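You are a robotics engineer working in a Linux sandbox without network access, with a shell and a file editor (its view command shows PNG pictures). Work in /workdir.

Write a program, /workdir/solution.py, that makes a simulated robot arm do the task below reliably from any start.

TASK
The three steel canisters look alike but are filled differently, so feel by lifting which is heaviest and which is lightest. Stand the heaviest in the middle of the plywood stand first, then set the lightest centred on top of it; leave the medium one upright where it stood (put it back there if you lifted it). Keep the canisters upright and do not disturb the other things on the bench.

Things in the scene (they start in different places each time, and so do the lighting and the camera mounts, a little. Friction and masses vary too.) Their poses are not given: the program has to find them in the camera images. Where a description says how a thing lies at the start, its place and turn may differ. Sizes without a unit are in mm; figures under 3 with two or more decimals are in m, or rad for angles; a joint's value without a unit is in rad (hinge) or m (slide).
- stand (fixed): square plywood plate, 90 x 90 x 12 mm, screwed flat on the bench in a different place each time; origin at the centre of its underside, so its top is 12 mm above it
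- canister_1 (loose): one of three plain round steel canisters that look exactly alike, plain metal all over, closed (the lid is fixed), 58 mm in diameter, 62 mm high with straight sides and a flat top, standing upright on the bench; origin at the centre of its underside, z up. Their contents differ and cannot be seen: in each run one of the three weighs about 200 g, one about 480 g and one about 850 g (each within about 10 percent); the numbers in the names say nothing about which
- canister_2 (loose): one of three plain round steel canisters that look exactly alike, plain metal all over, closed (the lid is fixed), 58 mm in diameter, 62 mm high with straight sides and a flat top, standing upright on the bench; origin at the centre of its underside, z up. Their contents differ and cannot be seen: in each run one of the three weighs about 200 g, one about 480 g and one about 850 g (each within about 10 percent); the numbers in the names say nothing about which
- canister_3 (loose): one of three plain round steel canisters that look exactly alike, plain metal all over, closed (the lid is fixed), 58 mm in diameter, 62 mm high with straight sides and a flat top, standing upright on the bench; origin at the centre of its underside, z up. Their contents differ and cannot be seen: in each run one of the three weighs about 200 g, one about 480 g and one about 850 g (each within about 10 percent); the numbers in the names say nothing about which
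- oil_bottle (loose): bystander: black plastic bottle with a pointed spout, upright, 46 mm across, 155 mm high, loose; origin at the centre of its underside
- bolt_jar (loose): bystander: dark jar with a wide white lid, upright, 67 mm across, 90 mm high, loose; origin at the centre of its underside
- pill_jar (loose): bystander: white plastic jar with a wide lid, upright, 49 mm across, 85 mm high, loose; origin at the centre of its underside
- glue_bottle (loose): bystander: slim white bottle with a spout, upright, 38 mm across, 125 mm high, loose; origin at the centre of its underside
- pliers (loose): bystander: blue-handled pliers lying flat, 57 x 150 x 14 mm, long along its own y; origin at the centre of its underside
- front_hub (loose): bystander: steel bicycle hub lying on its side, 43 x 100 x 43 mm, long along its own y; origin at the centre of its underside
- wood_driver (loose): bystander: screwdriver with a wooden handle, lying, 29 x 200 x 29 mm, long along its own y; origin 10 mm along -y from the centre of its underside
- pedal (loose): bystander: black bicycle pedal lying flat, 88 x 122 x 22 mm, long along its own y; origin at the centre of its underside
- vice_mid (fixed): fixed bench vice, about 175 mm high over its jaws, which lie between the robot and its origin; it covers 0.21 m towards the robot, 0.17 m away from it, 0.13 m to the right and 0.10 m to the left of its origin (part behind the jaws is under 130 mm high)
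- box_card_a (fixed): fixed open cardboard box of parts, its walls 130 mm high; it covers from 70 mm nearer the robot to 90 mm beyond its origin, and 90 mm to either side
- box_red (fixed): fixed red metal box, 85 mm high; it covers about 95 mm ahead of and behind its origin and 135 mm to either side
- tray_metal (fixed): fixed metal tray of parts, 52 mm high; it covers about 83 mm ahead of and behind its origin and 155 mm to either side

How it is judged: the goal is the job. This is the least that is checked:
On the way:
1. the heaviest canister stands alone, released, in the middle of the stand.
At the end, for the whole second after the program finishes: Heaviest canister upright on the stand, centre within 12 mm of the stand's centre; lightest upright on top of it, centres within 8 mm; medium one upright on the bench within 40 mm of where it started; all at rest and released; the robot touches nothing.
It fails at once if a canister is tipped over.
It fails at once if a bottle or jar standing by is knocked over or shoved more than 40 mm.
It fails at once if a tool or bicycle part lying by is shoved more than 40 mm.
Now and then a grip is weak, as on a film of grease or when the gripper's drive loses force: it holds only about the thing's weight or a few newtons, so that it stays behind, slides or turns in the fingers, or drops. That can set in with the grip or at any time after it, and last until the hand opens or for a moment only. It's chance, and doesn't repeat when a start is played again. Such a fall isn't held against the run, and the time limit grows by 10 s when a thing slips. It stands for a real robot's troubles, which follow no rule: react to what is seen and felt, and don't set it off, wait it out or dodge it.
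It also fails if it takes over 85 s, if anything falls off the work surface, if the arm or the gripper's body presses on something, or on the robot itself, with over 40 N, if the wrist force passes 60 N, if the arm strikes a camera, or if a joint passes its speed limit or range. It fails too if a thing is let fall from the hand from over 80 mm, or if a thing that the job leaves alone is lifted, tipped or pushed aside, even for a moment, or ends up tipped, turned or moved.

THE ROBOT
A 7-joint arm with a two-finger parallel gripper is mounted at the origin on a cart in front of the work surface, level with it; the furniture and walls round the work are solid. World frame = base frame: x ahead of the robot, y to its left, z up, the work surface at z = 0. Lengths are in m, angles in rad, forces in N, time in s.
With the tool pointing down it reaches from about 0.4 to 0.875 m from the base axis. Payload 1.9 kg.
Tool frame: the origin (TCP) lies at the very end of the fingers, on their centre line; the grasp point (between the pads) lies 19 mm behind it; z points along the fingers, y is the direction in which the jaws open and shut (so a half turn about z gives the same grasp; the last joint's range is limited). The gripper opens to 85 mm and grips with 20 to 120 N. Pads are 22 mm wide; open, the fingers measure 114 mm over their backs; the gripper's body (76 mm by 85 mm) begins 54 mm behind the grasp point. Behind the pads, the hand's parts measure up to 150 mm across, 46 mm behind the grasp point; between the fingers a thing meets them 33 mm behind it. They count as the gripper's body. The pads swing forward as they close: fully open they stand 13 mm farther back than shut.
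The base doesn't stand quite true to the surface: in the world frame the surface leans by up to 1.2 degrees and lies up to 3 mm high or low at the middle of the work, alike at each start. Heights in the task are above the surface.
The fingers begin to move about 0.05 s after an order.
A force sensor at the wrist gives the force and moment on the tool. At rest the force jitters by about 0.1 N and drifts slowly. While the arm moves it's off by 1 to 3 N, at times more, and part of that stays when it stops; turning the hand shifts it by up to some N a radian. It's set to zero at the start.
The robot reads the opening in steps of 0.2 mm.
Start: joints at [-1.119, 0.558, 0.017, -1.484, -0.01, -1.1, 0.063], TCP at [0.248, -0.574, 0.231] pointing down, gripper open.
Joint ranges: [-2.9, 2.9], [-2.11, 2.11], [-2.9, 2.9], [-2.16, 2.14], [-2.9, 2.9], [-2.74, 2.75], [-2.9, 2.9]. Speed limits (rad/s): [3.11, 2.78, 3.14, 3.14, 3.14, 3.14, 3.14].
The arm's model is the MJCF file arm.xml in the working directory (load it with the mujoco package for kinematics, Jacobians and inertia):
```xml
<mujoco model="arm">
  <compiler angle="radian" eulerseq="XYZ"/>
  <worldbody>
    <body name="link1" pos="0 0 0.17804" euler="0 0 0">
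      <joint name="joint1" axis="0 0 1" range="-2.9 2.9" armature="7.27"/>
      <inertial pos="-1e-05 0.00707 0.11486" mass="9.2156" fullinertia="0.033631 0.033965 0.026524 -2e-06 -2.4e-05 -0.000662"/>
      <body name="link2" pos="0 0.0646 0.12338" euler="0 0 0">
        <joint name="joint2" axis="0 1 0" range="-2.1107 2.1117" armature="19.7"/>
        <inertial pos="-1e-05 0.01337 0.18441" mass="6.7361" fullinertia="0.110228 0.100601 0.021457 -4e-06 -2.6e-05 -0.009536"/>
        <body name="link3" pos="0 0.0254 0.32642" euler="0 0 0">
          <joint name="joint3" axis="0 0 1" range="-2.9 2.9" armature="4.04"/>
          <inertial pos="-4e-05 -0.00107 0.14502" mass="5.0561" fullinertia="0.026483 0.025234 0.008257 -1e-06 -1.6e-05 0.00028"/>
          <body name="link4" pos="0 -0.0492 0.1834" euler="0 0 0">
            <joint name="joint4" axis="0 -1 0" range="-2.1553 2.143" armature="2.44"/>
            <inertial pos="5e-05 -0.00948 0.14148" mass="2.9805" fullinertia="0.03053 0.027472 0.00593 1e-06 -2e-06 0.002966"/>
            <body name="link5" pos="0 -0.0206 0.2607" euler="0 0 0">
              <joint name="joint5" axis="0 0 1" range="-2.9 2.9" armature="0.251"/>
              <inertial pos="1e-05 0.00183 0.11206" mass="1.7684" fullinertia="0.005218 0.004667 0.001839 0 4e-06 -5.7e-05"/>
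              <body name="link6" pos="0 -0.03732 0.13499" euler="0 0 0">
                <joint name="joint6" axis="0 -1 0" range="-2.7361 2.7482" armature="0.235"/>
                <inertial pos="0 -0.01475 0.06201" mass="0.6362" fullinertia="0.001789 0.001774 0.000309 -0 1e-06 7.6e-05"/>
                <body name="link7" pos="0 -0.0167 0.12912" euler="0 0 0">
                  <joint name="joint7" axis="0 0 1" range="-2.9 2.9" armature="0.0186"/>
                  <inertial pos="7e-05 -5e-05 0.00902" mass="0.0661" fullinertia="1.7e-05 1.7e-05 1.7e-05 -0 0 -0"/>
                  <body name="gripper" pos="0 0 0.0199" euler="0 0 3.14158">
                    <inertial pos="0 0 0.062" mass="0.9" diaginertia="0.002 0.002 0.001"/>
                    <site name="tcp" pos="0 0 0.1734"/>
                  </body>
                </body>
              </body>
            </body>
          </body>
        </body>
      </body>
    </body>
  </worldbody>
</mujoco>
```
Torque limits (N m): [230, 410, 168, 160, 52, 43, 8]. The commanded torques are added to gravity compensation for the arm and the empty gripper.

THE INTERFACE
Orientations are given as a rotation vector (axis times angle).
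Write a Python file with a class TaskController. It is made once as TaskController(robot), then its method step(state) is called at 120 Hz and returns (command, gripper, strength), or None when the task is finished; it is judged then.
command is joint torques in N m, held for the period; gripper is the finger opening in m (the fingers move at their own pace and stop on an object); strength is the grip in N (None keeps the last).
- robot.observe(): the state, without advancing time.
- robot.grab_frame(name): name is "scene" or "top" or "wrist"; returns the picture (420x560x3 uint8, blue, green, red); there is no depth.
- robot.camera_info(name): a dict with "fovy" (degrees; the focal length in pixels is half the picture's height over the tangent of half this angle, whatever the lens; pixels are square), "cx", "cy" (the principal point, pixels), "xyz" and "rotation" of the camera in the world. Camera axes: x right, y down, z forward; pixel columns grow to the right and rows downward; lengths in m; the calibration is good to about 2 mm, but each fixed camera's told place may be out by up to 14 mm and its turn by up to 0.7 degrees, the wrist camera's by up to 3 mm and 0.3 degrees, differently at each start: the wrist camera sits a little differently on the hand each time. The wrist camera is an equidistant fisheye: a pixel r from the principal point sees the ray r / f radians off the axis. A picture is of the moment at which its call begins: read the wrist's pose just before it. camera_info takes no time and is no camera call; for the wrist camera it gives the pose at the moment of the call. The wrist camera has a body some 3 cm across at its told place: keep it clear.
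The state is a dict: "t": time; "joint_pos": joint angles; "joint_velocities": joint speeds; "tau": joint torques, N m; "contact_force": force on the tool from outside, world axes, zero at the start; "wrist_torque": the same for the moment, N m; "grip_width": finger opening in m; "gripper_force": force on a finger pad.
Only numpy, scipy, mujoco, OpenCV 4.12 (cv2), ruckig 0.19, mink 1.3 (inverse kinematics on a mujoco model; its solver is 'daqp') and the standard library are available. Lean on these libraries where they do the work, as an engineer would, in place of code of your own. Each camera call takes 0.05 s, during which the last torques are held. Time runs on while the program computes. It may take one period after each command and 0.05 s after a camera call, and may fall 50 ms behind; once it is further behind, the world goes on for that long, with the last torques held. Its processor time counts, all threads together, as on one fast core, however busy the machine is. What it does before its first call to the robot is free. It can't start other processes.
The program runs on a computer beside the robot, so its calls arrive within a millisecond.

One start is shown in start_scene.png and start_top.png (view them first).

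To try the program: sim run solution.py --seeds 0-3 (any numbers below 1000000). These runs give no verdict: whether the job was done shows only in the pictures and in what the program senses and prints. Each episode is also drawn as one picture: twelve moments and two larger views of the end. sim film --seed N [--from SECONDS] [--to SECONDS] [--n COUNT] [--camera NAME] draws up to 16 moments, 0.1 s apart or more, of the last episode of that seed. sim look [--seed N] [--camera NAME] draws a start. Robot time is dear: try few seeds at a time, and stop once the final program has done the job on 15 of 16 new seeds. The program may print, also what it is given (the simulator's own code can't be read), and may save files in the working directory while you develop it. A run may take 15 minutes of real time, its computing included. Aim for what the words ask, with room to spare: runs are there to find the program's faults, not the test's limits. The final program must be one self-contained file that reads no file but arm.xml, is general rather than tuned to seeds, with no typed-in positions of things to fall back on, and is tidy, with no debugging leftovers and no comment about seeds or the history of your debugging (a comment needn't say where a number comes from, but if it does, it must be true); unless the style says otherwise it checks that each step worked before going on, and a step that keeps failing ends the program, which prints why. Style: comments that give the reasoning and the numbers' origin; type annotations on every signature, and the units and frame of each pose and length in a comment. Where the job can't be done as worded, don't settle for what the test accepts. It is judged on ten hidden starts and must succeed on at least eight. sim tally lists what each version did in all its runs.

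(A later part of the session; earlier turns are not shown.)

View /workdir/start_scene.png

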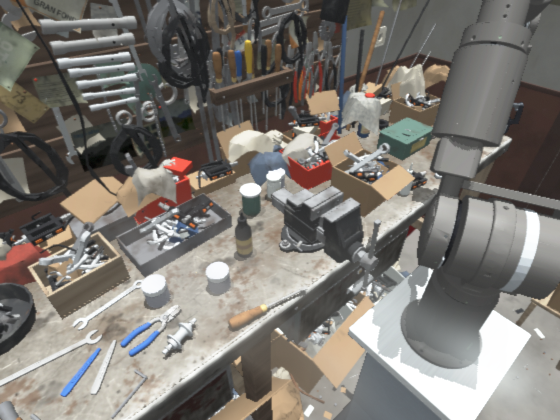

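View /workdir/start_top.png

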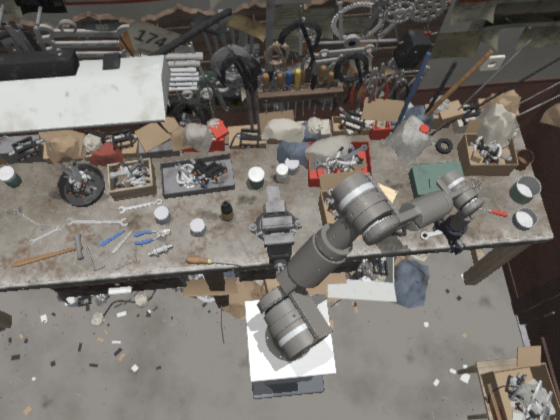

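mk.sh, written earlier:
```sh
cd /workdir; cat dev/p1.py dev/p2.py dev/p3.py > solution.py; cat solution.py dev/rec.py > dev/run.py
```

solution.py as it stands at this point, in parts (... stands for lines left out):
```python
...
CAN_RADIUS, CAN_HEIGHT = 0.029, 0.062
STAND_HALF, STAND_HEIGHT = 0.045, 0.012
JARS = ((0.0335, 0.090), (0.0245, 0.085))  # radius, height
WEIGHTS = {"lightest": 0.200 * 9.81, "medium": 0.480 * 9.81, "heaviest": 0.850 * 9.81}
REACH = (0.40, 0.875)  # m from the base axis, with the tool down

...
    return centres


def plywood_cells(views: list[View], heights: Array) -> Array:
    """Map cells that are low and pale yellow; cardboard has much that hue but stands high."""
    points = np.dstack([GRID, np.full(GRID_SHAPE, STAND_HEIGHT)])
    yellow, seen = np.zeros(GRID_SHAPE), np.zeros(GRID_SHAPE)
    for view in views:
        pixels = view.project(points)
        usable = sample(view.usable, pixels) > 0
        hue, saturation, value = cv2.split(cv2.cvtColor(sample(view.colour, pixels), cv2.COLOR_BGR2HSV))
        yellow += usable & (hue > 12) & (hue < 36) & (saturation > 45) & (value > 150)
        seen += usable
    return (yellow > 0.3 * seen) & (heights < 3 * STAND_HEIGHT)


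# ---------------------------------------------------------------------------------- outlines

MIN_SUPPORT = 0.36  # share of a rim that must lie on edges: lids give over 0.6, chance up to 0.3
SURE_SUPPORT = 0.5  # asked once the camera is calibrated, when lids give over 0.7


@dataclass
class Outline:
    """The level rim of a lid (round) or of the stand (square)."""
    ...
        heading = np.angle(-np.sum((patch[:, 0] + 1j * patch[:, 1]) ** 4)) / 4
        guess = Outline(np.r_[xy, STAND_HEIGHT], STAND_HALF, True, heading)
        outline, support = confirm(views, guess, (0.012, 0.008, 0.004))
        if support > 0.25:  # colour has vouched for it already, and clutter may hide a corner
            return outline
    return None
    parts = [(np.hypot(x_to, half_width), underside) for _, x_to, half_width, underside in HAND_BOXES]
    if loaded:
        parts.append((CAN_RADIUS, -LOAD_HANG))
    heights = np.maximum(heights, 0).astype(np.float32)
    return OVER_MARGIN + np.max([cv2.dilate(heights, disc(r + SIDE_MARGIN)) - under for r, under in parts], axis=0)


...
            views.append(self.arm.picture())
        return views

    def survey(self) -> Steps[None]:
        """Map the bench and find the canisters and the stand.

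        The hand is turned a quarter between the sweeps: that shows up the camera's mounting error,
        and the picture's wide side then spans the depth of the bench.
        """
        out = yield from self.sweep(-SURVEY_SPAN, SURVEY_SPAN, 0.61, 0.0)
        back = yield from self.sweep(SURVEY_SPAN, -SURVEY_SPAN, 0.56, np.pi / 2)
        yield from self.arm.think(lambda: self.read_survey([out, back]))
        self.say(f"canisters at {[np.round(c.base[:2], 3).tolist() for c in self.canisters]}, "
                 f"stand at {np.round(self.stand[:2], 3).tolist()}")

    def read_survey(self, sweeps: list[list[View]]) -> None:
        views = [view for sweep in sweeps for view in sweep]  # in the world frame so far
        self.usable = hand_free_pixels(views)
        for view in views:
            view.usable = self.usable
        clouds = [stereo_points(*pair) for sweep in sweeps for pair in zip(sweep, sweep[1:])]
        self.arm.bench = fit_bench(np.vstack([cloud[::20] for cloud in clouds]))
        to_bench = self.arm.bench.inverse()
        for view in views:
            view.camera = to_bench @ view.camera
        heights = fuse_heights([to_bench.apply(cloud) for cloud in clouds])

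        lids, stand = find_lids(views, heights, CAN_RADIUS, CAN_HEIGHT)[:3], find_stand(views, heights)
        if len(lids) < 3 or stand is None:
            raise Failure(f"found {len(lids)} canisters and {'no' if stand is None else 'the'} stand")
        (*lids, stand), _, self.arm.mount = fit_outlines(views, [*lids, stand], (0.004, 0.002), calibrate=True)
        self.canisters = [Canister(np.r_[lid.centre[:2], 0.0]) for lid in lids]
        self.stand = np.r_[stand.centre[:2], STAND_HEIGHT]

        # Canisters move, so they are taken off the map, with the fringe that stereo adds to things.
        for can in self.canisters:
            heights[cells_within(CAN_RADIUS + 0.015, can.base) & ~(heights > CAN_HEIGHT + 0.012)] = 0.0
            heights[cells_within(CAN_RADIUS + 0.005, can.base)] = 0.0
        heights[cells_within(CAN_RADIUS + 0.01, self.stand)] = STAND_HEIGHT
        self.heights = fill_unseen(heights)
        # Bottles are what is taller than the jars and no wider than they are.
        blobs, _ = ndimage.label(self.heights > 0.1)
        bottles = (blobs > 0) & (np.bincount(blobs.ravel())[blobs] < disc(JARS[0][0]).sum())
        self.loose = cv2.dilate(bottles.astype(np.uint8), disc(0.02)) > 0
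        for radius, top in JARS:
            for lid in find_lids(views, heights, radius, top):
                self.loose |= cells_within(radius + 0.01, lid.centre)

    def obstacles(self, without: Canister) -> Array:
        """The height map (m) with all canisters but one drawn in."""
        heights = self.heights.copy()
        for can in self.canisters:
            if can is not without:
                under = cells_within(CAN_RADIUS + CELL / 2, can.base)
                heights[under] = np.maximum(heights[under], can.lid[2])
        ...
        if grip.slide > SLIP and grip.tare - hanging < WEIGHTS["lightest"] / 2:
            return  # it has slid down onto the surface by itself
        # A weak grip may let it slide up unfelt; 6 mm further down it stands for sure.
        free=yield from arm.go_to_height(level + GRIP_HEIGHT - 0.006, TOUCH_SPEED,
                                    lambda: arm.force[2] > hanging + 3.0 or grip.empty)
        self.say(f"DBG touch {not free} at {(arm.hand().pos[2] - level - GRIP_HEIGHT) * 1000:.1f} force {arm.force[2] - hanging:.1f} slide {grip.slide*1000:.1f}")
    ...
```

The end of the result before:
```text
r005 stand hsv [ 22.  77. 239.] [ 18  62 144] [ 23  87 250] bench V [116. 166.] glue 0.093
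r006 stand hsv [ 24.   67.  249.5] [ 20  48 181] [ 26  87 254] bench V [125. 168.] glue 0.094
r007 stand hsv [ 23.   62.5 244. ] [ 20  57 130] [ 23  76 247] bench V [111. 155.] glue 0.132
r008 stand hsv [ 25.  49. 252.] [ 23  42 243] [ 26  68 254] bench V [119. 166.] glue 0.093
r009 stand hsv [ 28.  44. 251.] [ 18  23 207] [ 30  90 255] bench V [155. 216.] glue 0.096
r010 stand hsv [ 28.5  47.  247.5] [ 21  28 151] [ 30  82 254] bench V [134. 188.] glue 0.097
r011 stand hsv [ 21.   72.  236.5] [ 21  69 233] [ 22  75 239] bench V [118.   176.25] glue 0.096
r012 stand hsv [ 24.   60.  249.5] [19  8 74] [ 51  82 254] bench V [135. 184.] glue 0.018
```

```bash
cd /workdir; python3 -c "
import pickle,glob,cv2,numpy as np
D=pickle.load(open(glob.glob('data/r012*')[0],'rb')); F=D['frames']
cv2.imwrite('m.png',np.vstack([np.hstack([F[i]['im'] for i in r]) for r in ((1,2,4),(20,22,23))]))"
```

View /workdir/m.png

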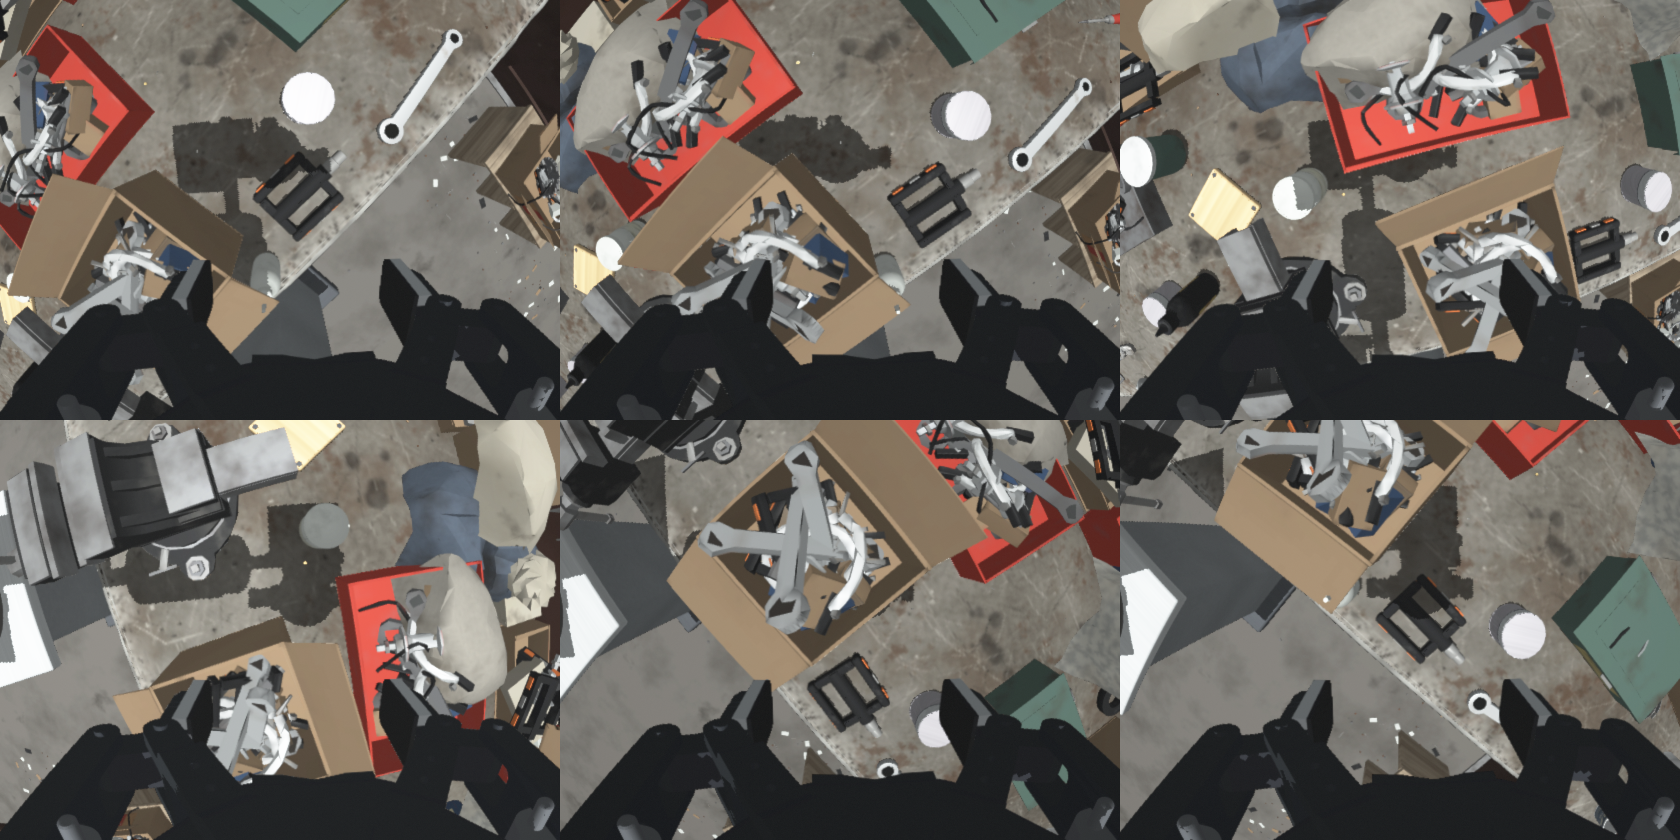

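```bash
cd /workdir; python3 - <<'EOF'
import re
def sub(f,a,b):
    s=open(f).read(); assert a in s,(f,a); open(f,'w').write(s.replace(a,b))
p1,p2,p3='dev/p1.py','dev/p2.py','dev/p3.py'
s=open(p1).read(); a=s.index("def plywood_cells"); b=s.index("# ---------------------------------------------------------------------------------- outlines")
s=s[:a]+'''def plywood_cells(views: list[View], heights: Array) -> Array:
    """Map cells that are a little raised, yellowish and clearly brighter than the bench.

    Strong light bleaches the yellow, so little saturation is asked for.
    """
    points = np.dstack([GRID, np.full(GRID_SHAPE, STAND_HEIGHT)])
    bench = np.abs(heights) < BARE_HEIGHT
    votes, seen = np.zeros(GRID_SHAPE), np.zeros(GRID_SHAPE)
    for view in views:
        pixels = view.project(points)
        usable = sample(view.usable, pixels) > 0
        hue, saturation, value = cv2.split(cv2.cvtColor(sample(view.colour, pixels), cv2.COLOR_BGR2HSV))
        if (usable & bench).any():
            bright = value > 1.3 * np.median(value[usable & bench])
            votes += usable & bright & (hue > 12) & (hue < 40) & (saturation > 12)
            seen += usable
    return (votes > 0.3 * seen) & (heights > STAND_HEIGHT / 3) & (heights < 3 * STAND_HEIGHT)


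'''+s[b:]
s=s.replace("when lids give over 0.7","when lids give over 0.65")
s=s.replace("if support > 0.25:  # colour has vouched for it already, and clutter may hide a corner","if support > MIN_SUPPORT:")
s=s.replace("lids give over 0.6, chance up to 0.3","true ones give over 0.6, chance about 0.3 at most")
s=s.replace("MIN_SUPPORT = 0.36  # share of a rim that must lie on edges: true ones give over 0.6, chance about 0.3 at most\nSURE_SUPPORT = 0.5  # asked once the camera is calibrated, when lids give over 0.65\n",
"# Support is the share of a rim in sight that lies on edges. True rims give over 0.6 and chance about\n# 0.3. The lower bar is for the survey, where the camera is not calibrated yet and the best ones win.\nMIN_SUPPORT, SURE_SUPPORT = 0.36, 0.5\n")
s=s.replace("WEIGHTS = {","BOTTLE_HEIGHT = 0.155  # the taller of the two\nWEIGHTS = {")
open(p1,'w').write(s)
sub(p2,"    heights = np.maximum(heights, 0).astype(np.float32)\n","    # Stereo misses up to 30 mm of a thin spout, so all that is taller than a stacked canister gets that on top.\n    heights = (np.maximum(heights, 0) + 0.03 * (heights > 0.078)).astype(np.float32)\n".replace("# Stereo misses up to 30 mm of a thin spout, so all that is taller than a stacked canister gets that on top.","# Stereo misses some 30 mm of a thin spout: add that to all that tops a canister on the stand."))
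s=open(p3).read()
s=re.sub(r'.*DBG.*\n','',s)
s=s.replace('''free=yield from arm.go_to_height(level + GRIP_HEIGHT - 0.006, TOUCH_SPEED,''','''yield from arm.go_to_height(level + GRIP_HEIGHT - 0.006, TOUCH_SPEED,''')
a=s.index("    def survey"); b=s.index("    def obstacles")
s=s[:a]+'''    def survey(self) -> Steps[None]:
        """Map the bench and find the canisters and the stand; a third sweep is made if two do not do.

        The hand is turned a quarter between the sweeps: that shows up the camera's mounting error,
        and the picture's wide side then spans the depth of the bench.
        """
        sweeps = [(yield from self.sweep(-SURVEY_SPAN, SURVEY_SPAN, 0.61, 0.0))]
        for start, radius in ((SURVEY_SPAN, 0.56), (-SURVEY_SPAN, 0.68)):
            sweeps.append((yield from self.sweep(start, -start, radius, np.pi / 2)))
            if (yield from self.arm.think(lambda: self.read_survey(sweeps))):
                return
        raise Failure("the three canisters and the stand are not all to be seen")

    def read_survey(self, sweeps: list[list[View]]) -> bool:
        """Set up the bench frame, the map and the things from views in the world frame, if all are found."""
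        self.usable = hand_free_pixels([view for sweep in sweeps for view in sweep])
        sweeps = [[replace(view, usable=self.usable) for view in sweep] for sweep in sweeps]
        clouds = [stereo_points(*pair) for sweep in sweeps for pair in zip(sweep, sweep[1:])]
        bench = fit_bench(np.vstack([cloud[::20] for cloud in clouds]))
        views = [replace(view, camera=bench.inverse() @ view.camera) for sweep in sweeps for view in sweep]
        heights = fuse_heights([bench.inverse().apply(cloud) for cloud in clouds])

        lids, stand = find_lids(views, heights, CAN_RADIUS, CAN_HEIGHT)[:3], find_stand(views, heights)
        if len(lids) < 3 or stand is None:
            self.say(f"found {len(lids)} canisters and {'no' if stand is None else 'the'} stand")
            return False
        (*lids, stand), _, mount = fit_outlines(views, [*lids, stand], (0.004, 0.002), calibrate=True)
        self.arm.bench, self.arm.mount = bench, mount
        self.canisters = [Canister(np.r_[lid.centre[:2], 0.0]) for lid in lids]
        self.stand = np.r_[stand.centre[:2], STAND_HEIGHT]
        self.say(f"canisters at {[np.round(c.base[:2], 3).tolist() for c in self.canisters]}, "
                 f"stand at {np.round(self.stand[:2], 3).tolist()}")

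        # Canisters move, so they are taken off the map, with the fringe that stereo adds to things.
        for can in self.canisters:
            heights[cells_within(CAN_RADIUS + 0.015, can.base) & ~(heights > CAN_HEIGHT + 0.012)] = 0.0
            heights[cells_within(CAN_RADIUS + 0.005, can.base)] = 0.0
        heights[cells_within(CAN_RADIUS + 0.01, self.stand)] = STAND_HEIGHT
        self.heights = fill_unseen(heights)
        # What is taller than the jars and no wider is taken for a bottle's top.
        blobs, _ = ndimage.label(self.heights > 0.1)
        spouts = (blobs > 0) & (np.bincount(blobs.ravel())[blobs] < disc(JARS[0][0]).sum())
        self.heights[spouts & (self.heights < BOTTLE_HEIGHT) & (self.heights > 0.115)] = BOTTLE_HEIGHT
        self.loose = cv2.dilate(spouts.astype(np.uint8), disc(0.02)) > 0
        for radius, top in JARS:
            for lid in find_lids(views, heights, radius, top):
                self.loose |= cells_within(radius + 0.01, lid.centre)
        return True

'''+s[b:]
open(p3,'w').write(s)
EOF
sh dev/mk.sh; OMP_NUM_THREADS=1 python3 dev/t7.py r005; awk 'length>120' solution.py; sed -n '330,1100p' solution.py | sed -n '50,800p' | head -c 29000
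```

```bash
cd /workdir; sed -n '/^def grip_twist/,/^# ---.*the arm/p' solution.py | head -5; sed -n '/^    def obstacles/,$p' solution.py
```

```text
  0.0 s: canisters at [[0.685, -0.042], [0.505, -0.419], [0.548, 0.245]], stand at [0.467, 0.438]
data/r005_10359.pkl [[4, 10], [12, 99], [14, 19], [31, 99]]
  0.0 s: canisters at [[0.532, -0.469], [0.515, 0.378], [0.42, 0.296]], stand at [0.538, 0.274]
data/r006_14989.pkl [[32, 99], [27, 99], [34, 99], [34, 99]]
  0.0 s: canisters at [[0.532, -0.423], [0.694, -0.057], [0.425, 0.242]], stand at [0.563, 0.214]
data/r007_15141.pkl [[6, 99], [11, 23], [34, 40], [35, 41]]
  0.0 s: canisters at [[0.676, 0.101], [0.582, -0.08], [0.39, -0.473]], stand at [0.509, 0.301]
data/r008_15822.pkl [[17, 20], [9, 15], [32, 99], [32, 56]]
  0.0 s: canisters at [[0.547, 0.261], [0.521, 0.494], [0.489, 0.396]], stand at [0.649, 0.069]
data/r009_19320.pkl [[31, 37], [20, 99], [14, 99], [29, 36]]
  0.0 s: canisters at [[0.521, -0.475], [0.418, 0.277], [0.55, 0.15]], stand at [0.54, 0.277]
data/r010_19326.pkl [[32, 99], [30, 99], [31, 61], [33, 99]]
  0.0 s: canisters at [[0.666, 0.001], [0.566, 0.148], [0.458, 0.397]], stand at [0.537, -0.464]
data/r011_19453.pkl [[17, 19], [35, 40], [35, 58], [34, 54]]
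  0.0 s: canisters at [[0.455, -0.541], [0.529, 0.464], [0.515, 0.243]], stand at [0.618, 0.06]
data/r012_19469.pkl [[25, 99], [36, 99], [31, 31], [15, 36]]
    in_sight = (sample(view.usable, pixels) > 0).all(axis=1) & (np.sum(normals * (view.camera.pos - points), axis=1) < 0)


def find_stand(views: list[View], heights: Array) -> Outline | None:
    """The stand's top, if it is to be seen."""
    plywood = plywood_cells(views, heights)
    for xy in best_patches(plywood, STAND_HALF, 2):
        patch = GRID[plywood & cells_within(1.6 * STAND_HALF, xy)] - xy
        # A square's fourth moment points at its corners, 45 degrees off its sides.
        heading = np.angle(-np.sum((patch[:, 0] + 1j * patch[:, 1]) ** 4)) / 4
        guess = Outline(np.r_[xy, STAND_HEIGHT], STAND_HALF, True, heading)
        outline, support = confirm(views, guess, (0.012, 0.008, 0.004))
        if support > MIN_SUPPORT:
            return outline
    return None


def held_lid_levels(view: View, hand: Pose) -> Array:
    """Several gauges (m, hand frame) that rise and fall with the lid of the canister in the hand.

    Upright lines run just inside the pads. In the picture they lie on steel as far as the lid and
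    on the black fingers above it. A glint can mislead a line, so there are three to a side.
    """
    step = 0.00025  # m
    levels = np.arange(0.01, 0.065, step)
    lines = np.array([[[x, side * (CAN_RADIUS - 0.002), level] for level in levels]
                      for side in (-1, 1) for x in (0.0, 0.0025, 0.005)])
    steel = sample(view.shade, view.project(hand.apply(lines))) > BLACK
    return levels[0] + step * np.cumprod(steel, axis=1).sum(axis=1)


# ---------------------------------------------------------------------------------- clearance

# The hand, opened to OPEN, as boxes in the hand frame (m): x from, x to, half width in y, height of
# the underside. The stated sizes where there are any, the rest estimated for this type of gripper.
HAND_BOXES = np.array([
    [-0.013, 0.013, 0.052, 0.000],  # fingers
    [-0.020, 0.020, 0.055, 0.045],  # inner links
    [-0.015, 0.015, 0.071, 0.050],  # outer links
    [-0.040, 0.040, 0.032, 0.073],  # body, which is rounded: this box and the next
    [-0.030, 0.030, 0.043, 0.073],
    [0.000, 0.085, 0.028, 0.120],   # camera, told at 65 mm along x and 141 mm up
    [-0.060, 0.060, 0.060, 0.165],  # wrist
])
GRIP_HEIGHT = 0.018  # m, TCP over a canister's base: pads at mid height, lid 8 mm short of the palm
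SIDE_MARGIN, OVER_MARGIN = 0.015, 0.025  # m kept clear while travelling
# m that a load is taken to reach under the TCP. With the margin, that leaves room for it to slide
# the 40 mm out of the fingers without being dragged over anything.
LOAD_HANG = GRIP_HEIGHT + 0.017
MAX_TWIST = 2.4  # rad: half a radian inside joint 7's range


def grip_twist(heights: Array, loose: Array, base: Array, present: float) -> float:
    """The twist (rad) with the most room to grip or release a canister based at base (m).

    Cells of loose things count as 6 mm nearer, since the lightest touch would move them.
    Among twists with room to spare, the one nearest the present twist (rad) wins.
    """
    near = cells_within(0.13, base) & (heights > base[2] + BARE_HEIGHT)
    twists = np.linspace(-MAX_TWIST, MAX_TWIST, 97)
    local = ((GRID[near] - base[:2]) @ [1, 1j]) * np.exp(-1j * (twists + np.arctan2(base[1], base[0])))[:, None]
    gaps = np.min([np.sqrt(np.maximum(np.maximum(x_from - local.real, local.real - x_to), 0) ** 2
                           + np.maximum(np.abs(local.imag) - half_width, 0) ** 2
                           + np.maximum(base[2] + GRIP_HEIGHT + underside - heights[near], 0) ** 2)
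                   for x_from, x_to, half_width, underside in HAND_BOXES], axis=0) - 0.006 * loose[near]
    # A soft minimum also weighs how many cells are near; 25 mm of room is as good as any more.
    softness = 0.002
    room = -softness * np.log(np.exp(-gaps / softness).sum(axis=1) + np.exp(-0.025 / softness))
    return float(twists[np.argmax(room - 0.001 * np.abs(twists - present))])


def travel_floor(heights: Array, loaded: bool) -> Array:
    """Lowest TCP height (m) over each cell at any twist."""
    parts = [(np.hypot(x_to, half_width), underside) for _, x_to, half_width, underside in HAND_BOXES]
    if loaded:
        parts.append((CAN_RADIUS, -LOAD_HANG))
    # Stereo misses some 30 mm of a thin spout: add that to all that tops a canister on the stand.
    heights = (np.maximum(heights, 0) + 0.03 * (heights > 0.078)).astype(np.float32)
    return OVER_MARGIN + np.max([cv2.dilate(heights, disc(r + SIDE_MARGIN)) - under for r, under in parts], axis=0)


def bare_bench(heights: Array, radius: float) -> Array:
    """Cells with nothing but bench within radius (m)."""
    return cv2.erode((np.abs(heights) < BARE_HEIGHT).astype(np.uint8), disc(radius)) > 0


def cheapest_route(cost: Array, start: Array, goal: Array) -> Array:
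    """Places (n, 2; m) from start to goal (m) with the least integral of a per-cell cost."""
    cost, places = cost[::2, ::2], GRID[::2, ::2]  # 10 mm steps are fine enough
    nodes = np.arange(cost.size).reshape(cost.shape)
    tails, heads, weights = [], [], []
    for di, dj in ((1, 0), (0, 1), (1, 1), (1, -1), (2, 1), (2, -1), (1, 2), (1, -2)):
        tail = nodes[:cost.shape[0] - di, max(-dj, 0):cost.shape[1] - max(dj, 0)].ravel()
        head = tail + di * cost.shape[1] + dj
        tails.append(tail)
        heads.append(head)
        weights.append(np.hypot(di, dj) * (cost.flat[tail] + cost.flat[head]))
    graph = sparse.csr_matrix((np.concatenate(weights), (np.concatenate(tails), np.concatenate(heads))),
                              shape=(cost.size, cost.size))
    first, last = (nodes[i // 2, j // 2] for i, j in (cell_of(start), cell_of(goal)))
    _, onward = dijkstra(graph, directed=False, indices=last, return_predecessors=True)
    chain = [first]
    while chain[-1] != last:
        chain.append(onward[chain[-1]])
    return np.vstack([start, places.reshape(-1, 2)[chain[1:-1]], goal])


def resample(points: Array, spans: Array, step: float, blur: float) -> Array:
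    """A polyline with segments of the given spans, evenly resampled and rounded off; ends kept.

    step and blur (the Gaussian's sigma) are in the unit of the spans.
    """
    knots = np.r_[0, np.cumsum(spans)]
    even = np.linspace(0, knots[-1], max(int(knots[-1] / step), 3) + 1)
    points = np.column_stack([np.interp(even, knots, column) for column in points.T])
    pad = int(4 * blur / step) + 1
    mirrored = np.pad(points, ((pad, pad), (0, 0)), mode="reflect", reflect_type="odd")
    return ndimage.gaussian_filter1d(mirrored, blur / step, axis=0)[pad:-pad]


def plan_travel(heights: Array, start: Array, goal: Array, loaded: bool) -> Array:
    """Stations (n, 4) from over start to over goal (stations: x, y, z in m, twist in rad).

    The route keeps low. With a load it also keeps over bare bench, where a fall does least harm.
    """
    floor = travel_floor(heights, loaded)
    cost = 1 + 100.0 * ((GRID_RADIUS < REACH[0] + 0.07) | (GRID_RADIUS > REACH[1] - 0.07))  # spares the elbow
    if loaded:
        cost += floor / 0.1 + 4.0 * ~bare_bench(heights, CAN_RADIUS + 0.01)
    else:
        cost += floor / 0.4
    route = cheapest_route(cost, start[:2], goal[:2])
    route = resample(route, np.linalg.norm(np.diff(route, axis=0), axis=1), 0.01, 0.025)
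    along = np.r_[0, np.cumsum(np.linalg.norm(np.diff(route, axis=0), axis=1))]
    needed = floor[cell_of(route)]
    needed[[0, -1]] = np.maximum(needed[[0, -1]], [start[2], goal[2]])
    # Each rise is widened by 30 mm, as following the path rounds its corners, and given ramps.
    apart = np.maximum(np.abs(along[:, None] - along) - 0.03, 0)
    level = (needed - (0.6 if loaded else 0.25) * apart).max(axis=1)
    return np.c_[route, level, np.linspace(start[3], goal[3], len(route))]


# ---------------------------------------------------------------------------------- the arm

# Joint friction, fitted to the torques logged in slow moves: dry (N m) and viscous (N m s/rad).
DRY_FRICTION = np.array([14.2, 21.4, 10.5, 13.9, 4.3, 2.0, 0.58])
VISCOUS_FRICTION = np.array([14.0, 25.0, 7.0, 10.0, 1.0, 0.9, 0.14])
BANDWIDTH = np.array([30.0, 30.0, 35.0, 35.0, 45.0, 45.0, 45.0])  # rad/s, well under the 120 Hz rate
TORQUE_LIMITS = np.array([230.0, 410.0, 168.0, 160.0, 52.0, 43.0, 8.0])  # N m
JOINT_SPEED = 2.0  # rad/s: about 70 % of the lowest limit
TWIST_SPEED = 1.7  # rad/s
OPEN = 0.074  # m: 8 mm to spare on each side of a canister, and slimmer than fully open
# N, to lift, to carry and to hold what slides. The pads swing forward under load and press a standing
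# canister down with about half the grip, so even the last must leave the wrist under its 60 N.
GENTLE_GRIP, FIRM_GRIP, HARD_GRIP = 25.0, 45.0, 70.0
# N at the wrist that mean a collision: above the sensor's error when open, and above the weight
# and the pads' push when gripping; both are inside the 40 N allowed.
BUMP_OPEN, BUMP_GRIPPING = 10.0, 35.0
HAND_TO_TOOL = np.diag([1.0, -1.0, -1.0])


class Arm:
    """Moves the hand, square to the bench, through stations: (x, y, z) of the TCP in m and twist in rad."""

    def __init__(self, robot: Any) -> None:
        self.model = mujoco.MjModel.from_xml_path("arm.xml")
        self.model.opt.gravity[:] = 0  # the robot compensates its own weight
        self.data = mujoco.MjData(self.model)
        self.solver = mink.Configuration(self.model)
        self.reach_task = mink.FrameTask("tcp", "site", position_cost=1.0, orientation_cost=0.3)
        self.elbow_task = mink.PostureTask(self.model, cost=0.1 * np.eye(7)[2])  # joint 3 at 0: elbow up
        self.elbow_task.set_target(np.zeros(7))
        self.limits = [mink.ConfigurationLimit(self.model, min_distance_from_limits=0.015)]

        self.robot = robot
        self.state = robot.observe()
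        self.bench = Pose(np.eye(3), np.zeros(3))  # in the world frame; set by the survey
        self.mount = Pose(np.eye(3), np.zeros(3))  # true camera frame in the told one
        self.reference = (np.array(self.state["joint_pos"]), np.zeros(7), np.zeros(7))
        self.resting = False
        self.load = 0.0  # N, weight in the hand
        self.opening, self.strength = OPEN, GENTLE_GRIP

    @property
    def time(self) -> float:
        return self.state["t"]

    @property
    def force(self) -> Array:
        """Outside force on the hand (N, world axes)."""
        return np.asarray(self.state["contact_force"])

    @property
    def gripping(self) -> bool:
        return self.opening < OPEN

    def hand(self, joints: Array | None = None) -> Pose:
        """The hand frame at these joint angles (rad), by default the measured ones."""
        self.data.qpos[:] = self.state["joint_pos"] if joints is None else joints
        mujoco.mj_kinematics(self.model, self.data)
        tcp = self.data.site("tcp")
        return self.bench.inverse() @ Pose(tcp.xmat.reshape(3, 3) @ HAND_TO_TOOL, tcp.xpos.copy())

    def station(self) -> Array:
        """The station that the arm has been sent to."""
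        hand = self.hand(self.reference[0])
        heading = complex(*hand.rot[:2, 0]) / complex(*hand.pos[:2])
        return np.r_[hand.pos, np.angle(heading)]

    def torques(self) -> Array:
        """Computed-torque tracking of the reference, with friction and the load fed forward."""
        angles, speeds = np.asarray(self.state["joint_pos"]), np.asarray(self.state["joint_velocities"])
        wanted, wanted_speed, wanted_acceleration = self.reference
        error = wanted - angles
        self.data.qpos[:], self.data.qvel[:] = angles, speeds
        self.data.qacc[:] = wanted_acceleration + BANDWIDTH**2 * error + 1.6 * BANDWIDTH * (wanted_speed - speeds)
        mujoco.mj_inverse(self.model, self.data)
        jacobian = np.zeros((3, 7))
        mujoco.mj_jacSite(self.model, self.data, jacobian, None, self.model.site("tcp").id)
        lift = jacobian[2] * self.load
        if self.resting:
            return lift
        # Only 90 % of the dry friction is cancelled, so that the joints come to rest without hunting.
        friction = 0.9 * DRY_FRICTION * np.tanh((wanted_speed + 8 * error) / 0.01) + VISCOUS_FRICTION * wanted_speed
        return np.clip(self.data.qfrc_inverse + friction + lift, -TORQUE_LIMITS, TORQUE_LIMITS)

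    def picture(self) -> View:
        """A wrist picture, its camera in the bench frame."""
        info = self.robot.camera_info("wrist")
        view = View.make(self.robot.grab_frame("wrist"), info)
        view.camera = self.bench.inverse() @ view.camera @ self.mount
        self.state = self.robot.observe()
        return view

    def wait(self, duration: float) -> Steps[None]:
        end = self.time + duration
        while self.time < end:
            yield

    def think(self, work: Callable[[], T]) -> Steps[T]:
        """Do long work with the drives slack: torques are held meanwhile, and friction holds the arm."""
        self.resting = True
        yield
        result = work()
        yield
        self.resting = False
        return result

    def mean_lift(self, duration: float) -> Steps[float]:
        """Upward force on the hand (N), averaged over a duration (s)."""
        readings, end = [], self.time + duration
        while self.time < end:
            yield
            readings.append(self.force[2])
        return float(np.mean(readings))

    def joint_path(self, stations: Array, speed: float) -> CubicSpline:
        """Joint angles (rad) over the time (s) the way through stations takes at speed (m/s)."""
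        stations = np.vstack([self.station(), stations])
        legs = np.diff(stations, axis=0)
        spans = np.maximum(np.linalg.norm(legs[:, :3], axis=1) / speed, np.abs(legs[:, 3]) / TWIST_SPEED) + 1e-6
        stations = resample(stations, spans, 0.06, 0.08)
< truncated lines 279-285 >
...ix(hand.rot @ HAND_TO_TOOL), hand.pos))
            for _ in range(20):
                change = mink.solve_ik(self.solver, [self.reach_task, self.elbow_task], 1.0, "daqp",
                                       damping=1e-6, limits=self.limits)
                self.solver.integrate_inplace(change, 1.0)
                if np.abs(change).max() < 0.003:  # rad; the error left is about the square of this
                    break
            if np.linalg.norm(self.reach_task.compute_error(self.solver)) > 0.002:
                raise Failure(f"the hand cannot reach {np.round(position, 3)}")
            path.append(self.solver.q)
        fastest = np.abs(np.diff(path, axis=0)).max() * (len(path) - 1) / JOINT_SPEED
        return CubicSpline(np.linspace(0, max(spans.sum(), fastest, 0.02), len(path)), path)

    def follow(self, stations: Array, speed: float, watch: Callable[[], bool] | None = None) -> Steps[bool]:
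        """Move through stations at speed (m/s). watch is asked every period whether to stop short.

        Returns whether the end was reached.
        """
        path = yield from self.think(lambda: self.joint_path(np.atleast_2d(stations), speed))
        end = path.x[-1]
        acceleration = 0.8 if self.gripping else 2.5  # m/s^2; the first adds under a tenth to a load's weight
        pace = ruckig.InputParameter(1)  # progress along the path, in the path's own time
        pace.target_position = [end]
        pace.max_velocity = [1.0]
        pace.max_acceleration = [min(acceleration / speed, 8.0)]
        pace.max_jerk = [12 * acceleration / speed]
        planner, timing = ruckig.Ruckig(1), ruckig.Trajectory(1)
        planner.calculate(pace, timing)
        bump_force = max(BUMP_GRIPPING if self.gripping else BUMP_OPEN, np.linalg.norm(self.force) + 5)
        began, halted, bumped = self.time, False, False
        while True:
            elapsed = self.time - began
            (s,), (rate,), (gain,) = timing.at_time(min(elapsed, timing.duration))
            s = min(s, end)
            self.reference = (path(s), path(s, 1) * rate, path(s, 2) * rate**2 + path(s, 1) * gain)
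            if elapsed >= timing.duration:
                break
            yield
            bumped = bumped or np.linalg.norm(self.force) > bump_force
            if not halted and (bumped or (watch is not None and watch())):
                progress = timing.at_time(min(self.time - began, timing.duration))
                pace.current_position, pace.current_velocity, pace.current_acceleration = progress
                pace.control_interface = ruckig.ControlInterface.Velocity
                pace.max_acceleration, pace.max_jerk = [2.0 / speed], [50.0 / speed]  # brakes at 2 m/s^2
                planner.calculate(pace, timing)
                began, halted = self.time, True
        self.reference = (self.reference[0], np.zeros(7), np.zeros(7))
        if bumped:
            raise Failure(f"the hand ran into something at {np.round(self.station()[:3], 3)}")
        yield from self.wait(0.03)
        return not halted

    def go_to_height(self, height: float, speed: float, watch: Callable[[], bool] | None = None) -> Steps[bool]:
        """Move the TCP straight up or down to a height (m), as follow does."""
        station = self.station()
        if abs(station[2] - height) < 0.001:
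            return True
        station[2] = height
        return (yield from self.follow(station, speed, watch))

    def set_fingers(self, opening: float) -> Steps[float]:
        """Send the fingers to an opening (m) and return the one (m) at which they stop."""
        self.opening = opening
        yield from self.wait(0.12)  # they start after about 0.05 s
        for _ in range(30):
            before = self.state["grip_width"]
            yield from self.wait(0.06)
            if abs(self.state["grip_width"] - before) < 0.0005:
                break
        return self.state["grip_width"]


# ---------------------------------------------------------------------------------- the job

SURVEY_HEIGHT = 0.30  # m, of the TCP: well over the clutter, and the camera takes in the bench's depth
SURVEY_SPAN = 1.0  # rad either side of straight ahead; beyond it there is next to no bench in reach
BASELINE = 0.10  # m between survey pictures: a pixel of disparity is then about 8 mm of height
LOOK_GAP = 0.026  # m from the fingertips down to a canister's lid for a close look
WEIGH_LIFT = 0.012  # m: surely off the bench, yet harmless to fall from
TRAVEL_SPEED, CARRY_SPEED, NEAR_SPEED = 0.5, 0.3, 0.12  # m/s
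TOUCH_SPEED = 0.01  # m/s: the stiff arm then stops with about 15 N on the canister
SLIP = 0.004  # m of sliding that counts; the gauge wanders by 1 mm in a sound grip
GAUGE_RANGE = 0.022  # m of sliding past which the gauge cannot tell a held canister from none
PLACE_TOLERANCE = 0.004  # m: half the tighter of the two allowances
MAX_PICKS = 9  # four at most do the job; the rest are for slips and corrections


@dataclass(eq=False)
class Canister:
    base: Array  # m, centre of the underside where it last stood
    kind: str | None = None  # a key of WEIGHTS, once weighed

    @property
    def lid(self) -> Array:
        """Centre of the top (m)."""
        return self.base + [0.0, 0.0, CAN_HEIGHT]


class Grip:
    """Keeps track of how a canister sits in the closed fingers."""

    def __init__(self, arm: Arm, tare: float) -> None:
        self.arm = arm
        self.tare = tare  # N, the upward force read with the hand empty
        self.first_levels = self.lid_levels()
        self.slide = 0.0  # m that the canister has sunk since
        self.looked = arm.time

    def lid_levels(self) -> Array:
        hand = self.arm.hand()
        return held_lid_levels(self.arm.picture(), hand)

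    @property
    def empty(self) -> bool:
        """Whether the fingers have closed further than a canister lets them (the pads give 2 mm)."""
        return self.arm.state["grip_width"] < 2 * CAN_RADIUS - 0.006

    def look(self, interval: float = 0.0) -> float:
        """The slide (m), measured anew if the last look is older than interval (s)."""
        if self.arm.time >= self.looked + interval:
            sound = self.first_levels >= min(0.03, self.first_levels.max())  # lines that found the lid
            self.slide = float(np.median((self.first_levels - self.lid_levels())[sound]))
            self.looked = self.arm.time
            if self.slide > SLIP and self.arm.load:
                self.arm.strength = HARD_GRIP
        return self.slide

    def lost(self) -> Steps[bool]:
        """Whether the canister has left the hand; the arm must be at rest."""
        if not self.empty and self.look() > GAUGE_RANGE:
            weight = self.tare - (yield from self.arm.mean_lift(0.15))
            return self.empty or weight < self.arm.load / 2
        return self.empty


class TaskController:
    """Runs the job as one generator, a step of it per control period."""

    def __init__(self, robot: Any) -> None:
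        self.arm = Arm(robot)
        self.usable = np.ones(0)  # pixels of the wrist picture that the open hand leaves free
        self.heights = np.full(GRID_SHAPE, UNSEEN_HEIGHT)  # m, of everything but the canisters
        self.loose = np.zeros(GRID_SHAPE, bool)  # cells of the jars and bottles
        self.canisters: list[Canister] = []
        self.stand = np.zeros(3)  # m, centre of its top
        self.job = self.do_job()

    def step(self, state: dict[str, Any]) -> tuple[Array, float, float] | None:
        self.arm.state = state
        try:
            next(self.job)
        except StopIteration:
            return None
        except Failure as failure:
            self.say(f"giving up: {failure}")
            return None
        return self.arm.torques(), self.arm.opening, self.arm.strength

    def say(self, text: str) -> None:
        print(f"{self.arm.time:5.1f} s: {text}")

    def do_job(self) -> Steps[None]:
        yield from self.survey()
        picks = 0
        while (goal := self.next_goal()) is not None:
            if picks == MAX_PICKS:
                raise Failure(f"the {goal[0]} canister is still not in place after {picks} picks")
            picks += 1
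            yield from self.handle(self.candidate(goal[0]), *goal)
        yield from self.arm.go_to_height(self.arm.station()[2] + 0.05, CARRY_SPEED)
        self.say("done")

    def next_goal(self) -> tuple[str, Array] | None:
        """The kind of canister to move next and the place (m) for its base; None when all is done."""
        target = self.stand
        for kind in ("heaviest", "lightest"):
            can = next((c for c in self.canisters if c.kind == kind), None)
            if can is None or abs(can.base[2] - target[2]) > 0.005:
                return kind, target
            covered = any(np.linalg.norm(c.base - can.lid) < CAN_RADIUS for c in self.canisters)
            if np.linalg.norm((can.base - target)[:2]) > PLACE_TOLERANCE and not covered:
                return kind, target
            target = can.lid
        return None

    def candidate(self, kind: str) -> Canister:
        """The canister known to be of this kind, or else the nearest that is not weighed yet."""
        choice = [c for c in self.canisters if c.kind == kind] or [c for c in self.canisters if c.kind is None]
        return min(choice, key=lambda c: np.linalg.norm(c.base[:2] - self.arm.station()[:2]))

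    def handle(self, can: Canister, kind: str, target: Array) -> Steps[None]:
        """Lift and weigh a canister; take it to target (m) if it is of this kind, else put it back."""
        grip = yield from self.grasp(can)
        if grip is None:
            yield from self.release()
            yield from self.search(can)
            return
        place: Array | None = can.base
        if (yield from self.weigh(can, grip)) and can.kind == kind:
            place = yield from self.carry(can, grip, target)
        if place is not None:
            yield from self.set_down(grip, place[2])
            can.base = place
        yield from self.release()
        if place is None or not (yield from self.look_at(can)):
            yield from self.search(can)
        elif place is target:
            self.say(f"the {kind} stands {1000 * np.linalg.norm((can.base - target)[:2]):.1f} mm off centre")

    # ---- finding things

    def sweep(self, start: float, end: float, radius: float, twist: float) -> Steps[list[View]]:
        """Pictures along an arc about the base, between two bearings (rad) at a radius (m) and twist (rad).

        The arm stops for each: pictures taken on the move can be blurred and a few mm behind.
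        """
        views = []
        for bearing in np.linspace(start, end, round(abs(end - start) * radius / BASELINE) + 1):
            station = np.array([radius * np.cos(bearing), radius * np.sin(bearing), SURVEY_HEIGHT, twist])
            yield from self.arm.follow(station, TRAVEL_SPEED)
            views.append(self.arm.picture())
        return views

    def survey(self) -> Steps[None]:
        """Map the bench and find the canisters and the stand; a third sweep is made if two do not do.

        The hand is turned a quarter between the sweeps: that shows up the camera's mounting error,
        and the picture's wide side then spans the depth of the bench.
        """
        sweeps = [(yield from self.sweep(-SURVEY_SPAN, SURVEY_SPAN, 0.61, 0.0))]
        for start, radius in ((SURVEY_SPAN, 0.56), (-SURVEY_SPAN, 0.68)):
            sweeps.append((yield from self.sweep(start, -start, radius, np.pi / 2)))
            if (yield from self.arm.think(lambda: self.read_survey(sweeps))):
                return
        raise Failure("the three canisters and the stand are not all to be seen")

    def read_survey(self, sweeps: list[list[View]]) -> bool:
        """Set up the bench frame, the map and the things from views in the world frame, if all are found."""
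        self.usable = hand_free_pixels([view for sweep in sweeps for view in sweep])
        sweeps = [[replace(view, usable=self.usable) for view in sweep] for sweep in sweeps]
        clouds = [stereo_points(*pair) for sweep in sweeps for pair in zip(sweep, sweep[1:])]
        bench = fit_bench(np.vstack([cloud[::20] for cloud in clouds]))
        views = [replace(view, camera=bench.inverse() @ view.camera) for sweep in sweeps for view in sweep]
        heights = fuse_heights([bench.inverse().apply(cloud) for cloud in clouds])

        lids, stand = find_lids(views, heights, CAN_RADIUS, CAN_HEIGHT)[:3], find_stand(views, heights)
        if len(lids) < 3 or stand is None:
            self.say(f"found {len(lids)} canisters and {'no' if stand is None else 'the'} stand")
            return False
        (*lids, stand), _, mount = fit_outlines(views, [*lids, stand], (0.004, 0.002), calibrate=True)
        self.arm.bench, self.arm.mount = bench, mount
        self.canisters = [Canister(np.r_[lid.centre[:2], 0.0]) for lid in lids]
        self.stand = np.r_[stand.centre[:2], STAND_HEIGHT]
        self.say(f"canisters at {[np.round(c.base[:2], 3).tolist() for c in self.canisters]}, "
                 f"stand at {np.round(self.stand[:2], 3).tolist()}")

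        # Canisters move, so they are taken off the map, with the fringe that stereo adds to things.
        for can in self.canisters:
            heights[cells_within(CAN_RADIUS + 0.015, can.base) & ~(heights > CAN_HEIGHT + 0.012)] = 0.0
            heights[cells_within(CAN_RADIUS + 0.005, can.base)] = 0.0
        heights[cells_within(CAN_RADIUS + 0.01, self.stand)] = STAND_HEIGHT
        self.heights = fill_unseen(heights)
        # What is taller than the jars and no wider is taken for a bottle's top.
        blobs, _ = ndimage.label(self.heights > 0.1)
        spouts = (blobs > 0) & (np.bincount(blobs.ravel())[blobs] < disc(JARS[0][0]).sum())
        self.heights[spouts & (self.heights < BOTTLE_HEIGHT) & (self.heights > 0.115)] = BOTTLE_HEIGHT
        self.loose = cv2.dilate(spouts.astype(np.uint8), disc(0.02)) > 0
        for radius, top in JARS:
            for lid in find_lids(views, heights, radius, top):
                self.loose |= cells_within(radius + 0.01, lid.centre)
        return True

    def obstacles(self, without: Canister) -> Array:
        """The height map (m) with all canisters but one drawn in."""
        heights = self.heights.copy()
        for can in self.canisters:
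            if can is not without:
                under = cells_within(CAN_RADIUS + CELL / 2, can.base)
                heights[under] = np.maximum(heights[under], can.lid[2])
        return heights

    def look_at(self, can: Canister) -> Steps[bool]:
        """From just over a canister, check that it stands there and correct its place."""
        yield from self.arm.go_to_height(can.lid[2] + LOOK_GAP, CARRY_SPEED)
        view = replace(self.arm.picture(), usable=self.usable)
        (lid,), (support,), _ = fit_outlines([view], [Outline(can.lid)], (0.0
```

```text
def grip_twist(heights: Array, loose: Array, base: Array, present: float) -> float:
    """The twist (rad) with the most room to grip or release a canister based at base (m).

    Cells of loose things count as 6 mm nearer, since the lightest touch would move them.
    Among twists with room to spare, the one nearest the present twist (rad) wins.
    def obstacles(self, without: Canister) -> Array:
        """The height map (m) with all canisters but one drawn in."""
        heights = self.heights.copy()
        for can in self.canisters:
            if can is not without:
                under = cells_within(CAN_RADIUS + CELL / 2, can.base)
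                heights[under] = np.maximum(heights[under], can.lid[2])
        return heights

    def look_at(self, can: Canister) -> Steps[bool]:
        """From just over a canister, check that it stands there and correct its place."""
        yield from self.arm.go_to_height(can.lid[2] + LOOK_GAP, CARRY_SPEED)
        view = replace(self.arm.picture(), usable=self.usable)
        (lid,), (support,), _ = fit_outlines([view], [Outline(can.lid)], (0.008, 0.004, 0.002), height_doubt=0.001)
        if support < SURE_SUPPORT:
            return False
        can.base = np.r_[lid.centre[:2], can.base[2]]
        return True

    def search(self, can: Canister) -> Steps[None]:
        """Find a canister that is not where it should be: it is what is new on the map near the hand."""
        self.say("looking for the canister")
        x, y, _, twist = self.arm.station()
        radius, bearing = np.clip(np.hypot(x, y), 0.5, 0.72), np.arctan2(y, x)
        yield from self.arm.go_to_height(SURVEY_HEIGHT, TRAVEL_SPEED)
        span = 2.5 * BASELINE / radius  # rad either side: six pictures
        views = yield from self.sweep(bearing - span, bearing + span, radius, twist)
        yield from self.arm.think(lambda: self.read_search(can, [replace(v, usable=self.usable) for v in views]))
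        self.say(f"it stands at {np.round(can.base, 3).tolist()}")

    def read_search(self, can: Canister, views: list[View]) -> None:
        heights = fuse_heights([stereo_points(*pair) for pair in zip(views, views[1:])])
        fits = []
        for xy in best_patches(heights - self.obstacles(can) > CAN_HEIGHT / 2, CAN_RADIUS, 3):
            top = np.nanmedian(heights[cells_within(CAN_RADIUS, xy)])
            fits.append(confirm(views, Outline(np.r_[xy, top]), (0.008, 0.004, 0.002)))
        lid, support = max(fits, key=lambda fit: fit[1], default=(None, 0.0))
        if support < SURE_SUPPORT:
            raise Failure("a canister is lost: none stands upright near where it was last held")
        level = lid.centre[2] - CAN_HEIGHT
        rests = [0.0, STAND_HEIGHT, STAND_HEIGHT + CAN_HEIGHT]  # known better than they can be seen
        can.base = np.r_[lid.centre[:2], next((r for r in rests if abs(r - level) < 0.006), level)]

    # ---- handling

    def station_over(self, can: Canister, base: Array, clearance: float) -> Array:
        """The station from which to grip or release a canister based at base (m), clearance (m) higher."""
        twist = grip_twist(self.obstacles(can), self.loose, base, self.arm.station()[3])
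        return np.r_[base[:2], base[2] + GRIP_HEIGHT + clearance, twist]

    def grasp(self, can: Canister) -> Steps[Grip | None]:
        """Go to a canister and close the fingers on it; None if it is not there."""
        arm = self.arm
        over = yield from arm.think(lambda: self.station_over(can, can.base, CAN_HEIGHT + LOOK_GAP - GRIP_HEIGHT))
        if np.abs(over - arm.station()).max() > 0.005:
            heights = self.obstacles(can)
            heights[cells_within(CAN_RADIUS, can.base)] = can.lid[2]
            route = yield from arm.think(lambda: plan_travel(heights, arm.station(), over, False))
            yield from arm.go_to_height(route[0, 2], TRAVEL_SPEED)
            yield from arm.follow(route[1:], TRAVEL_SPEED)
        if not (yield from self.look_at(can)):
            return None
        stations = [np.r_[can.base[:2], height, over[3]] for height in (can.lid[2] + 0.012, can.base[2] + GRIP_HEIGHT)]
        yield from arm.follow(np.array(stations), NEAR_SPEED)
        yield from arm.wait(0.1)
        tare = yield from arm.mean_lift(0.25)
        width = yield from arm.set_fingers(0.0)
        if abs(width - 2 * CAN_RADIUS) > 0.005:
            self.say(f"the fingers stopped at {1000 * width:.0f} mm, not on a canister")
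            return None
        return Grip(arm, tare)

    def weigh(self, can: Canister, grip: Grip) -> Steps[bool]:
        """Lift the gripped canister a little and tell its kind; False if the reading cannot be trusted.

        The sensor's error changes little over so short and slow a move, and the tare is fresh.
        """
        arm = self.arm
        yield from arm.go_to_height(can.base[2] + GRIP_HEIGHT + WEIGH_LIFT, 0.04)
        yield from arm.wait(0.15)
        weight = grip.tare - (yield from arm.mean_lift(0.3))
        if grip.look() > SLIP or grip.empty:  # left on the bench, it would read too light
            self.say(f"the canister slid {1000 * grip.slide:.0f} mm in the fingers on lifting")
            return False
        kind = min(WEIGHTS, key=lambda name: abs(WEIGHTS[name] - weight))
        twin = next((c for c in self.canisters if c is not can and c.kind == kind), None)
        if twin is not None or abs(weight - WEIGHTS[kind]) > 0.1 * WEIGHTS[kind] + 0.9:  # spread + sensor error
            self.say(f"{weight:.2f} N does not fit the other weights; weighing again")
            can.kind = None
            if twin is not None:
                twin.kind = None
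            return False
        self.say(f"{weight:.2f} N: the {kind}")
        can.kind, arm.load = kind, weight
        return True

    def carry(self, can: Canister, grip: Grip, target: Array) -> Steps[Array | None]:
        """Take the held canister over target (m). Returns where to set it down (m), None if it fell.

        If it starts to slide, that is the first place on the way with room for it and the hand.
        """
        arm = self.arm
        arm.strength = FIRM_GRIP
        heights = self.obstacles(can)
        route, havens = yield from arm.think(lambda: (
            plan_travel(heights, arm.station(), self.station_over(can, target, 0.0), True),
            bare_bench(heights, CAN_RADIUS + 0.01) & (travel_floor(heights, False) < GRIP_HEIGHT + OVER_MARGIN)))

        def sliding() -> bool:
            return grip.empty or grip.look(0.15) > SLIP

        def time_to_land() -> bool:
            here = np.linalg.norm(route[:, :2] - arm.hand().pos[:2], axis=1).argmin()
            roomy = havens[cell_of(route[here:here + 6, :2])].all()  # the next 50 mm cover the braking
            return sliding() and (roomy or grip.empty or grip.slide > GAUGE_RANGE)

        place = target
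        if not (yield from arm.go_to_height(route[0, 2], CARRY_SPEED, sliding)):
            place = can.base
        elif not (yield from arm.follow(route[1:], CARRY_SPEED, time_to_land)):
            place = np.r_[arm.station()[:2], 0.0]
            if not havens[cell_of(place[:2])] and not (yield from grip.lost()):
                here = np.linalg.norm(route[:, :2] - place[:2], axis=1).argmin()
                yield from arm.follow(route[min(here + 1, len(route) - 1):], CARRY_SPEED, lambda: grip.empty)
                place = target
        if (yield from grip.lost()):
            self.say("the canister has dropped")
            return None
        if grip.slide > SLIP:
            self.say(f"the canister has slid {1000 * grip.slide:.0f} mm in the fingers")
        return place

    def set_down(self, grip: Grip, level: float) -> Steps[None]:
        """Lower the held canister until it is felt to stand on a surface at level (m)."""
        arm = self.arm

        def gap() -> float:
            return arm.station()[2] - GRIP_HEIGHT - max(grip.slide, 0.0) - level

        # Quick to 5 mm above the surface, watching the slide: a quick touch would be a hard one.
        while gap() > 0.008:
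            planned = grip.slide
            yield from arm.go_to_height(
                arm.station()[2] - gap() + 0.005, CARRY_SPEED if gap() > 0.06 else NEAR_SPEED,
                lambda: grip.empty or (grip.look(0.1) > planned + 0.003 and gap() < 0.04))
            if (yield from grip.lost()):
                return
        hanging = yield from arm.mean_lift(0.08)
        if grip.slide > SLIP and grip.tare - hanging < WEIGHTS["lightest"] / 2:
            return  # it has slid down onto the surface by itself
        # A weak grip may let it slide up unfelt; 6 mm further down it stands for sure.
        yield from arm.go_to_height(level + GRIP_HEIGHT - 0.006, TOUCH_SPEED,
                                    lambda: arm.force[2] > hanging + 3.0 or grip.empty)

    def release(self) -> Steps[None]:
        self.arm.load, self.arm.strength = 0.0, GENTLE_GRIP
        if (yield from self.arm.set_fingers(OPEN)) < OPEN - 0.004:
            raise Failure("the fingers do not open")
```

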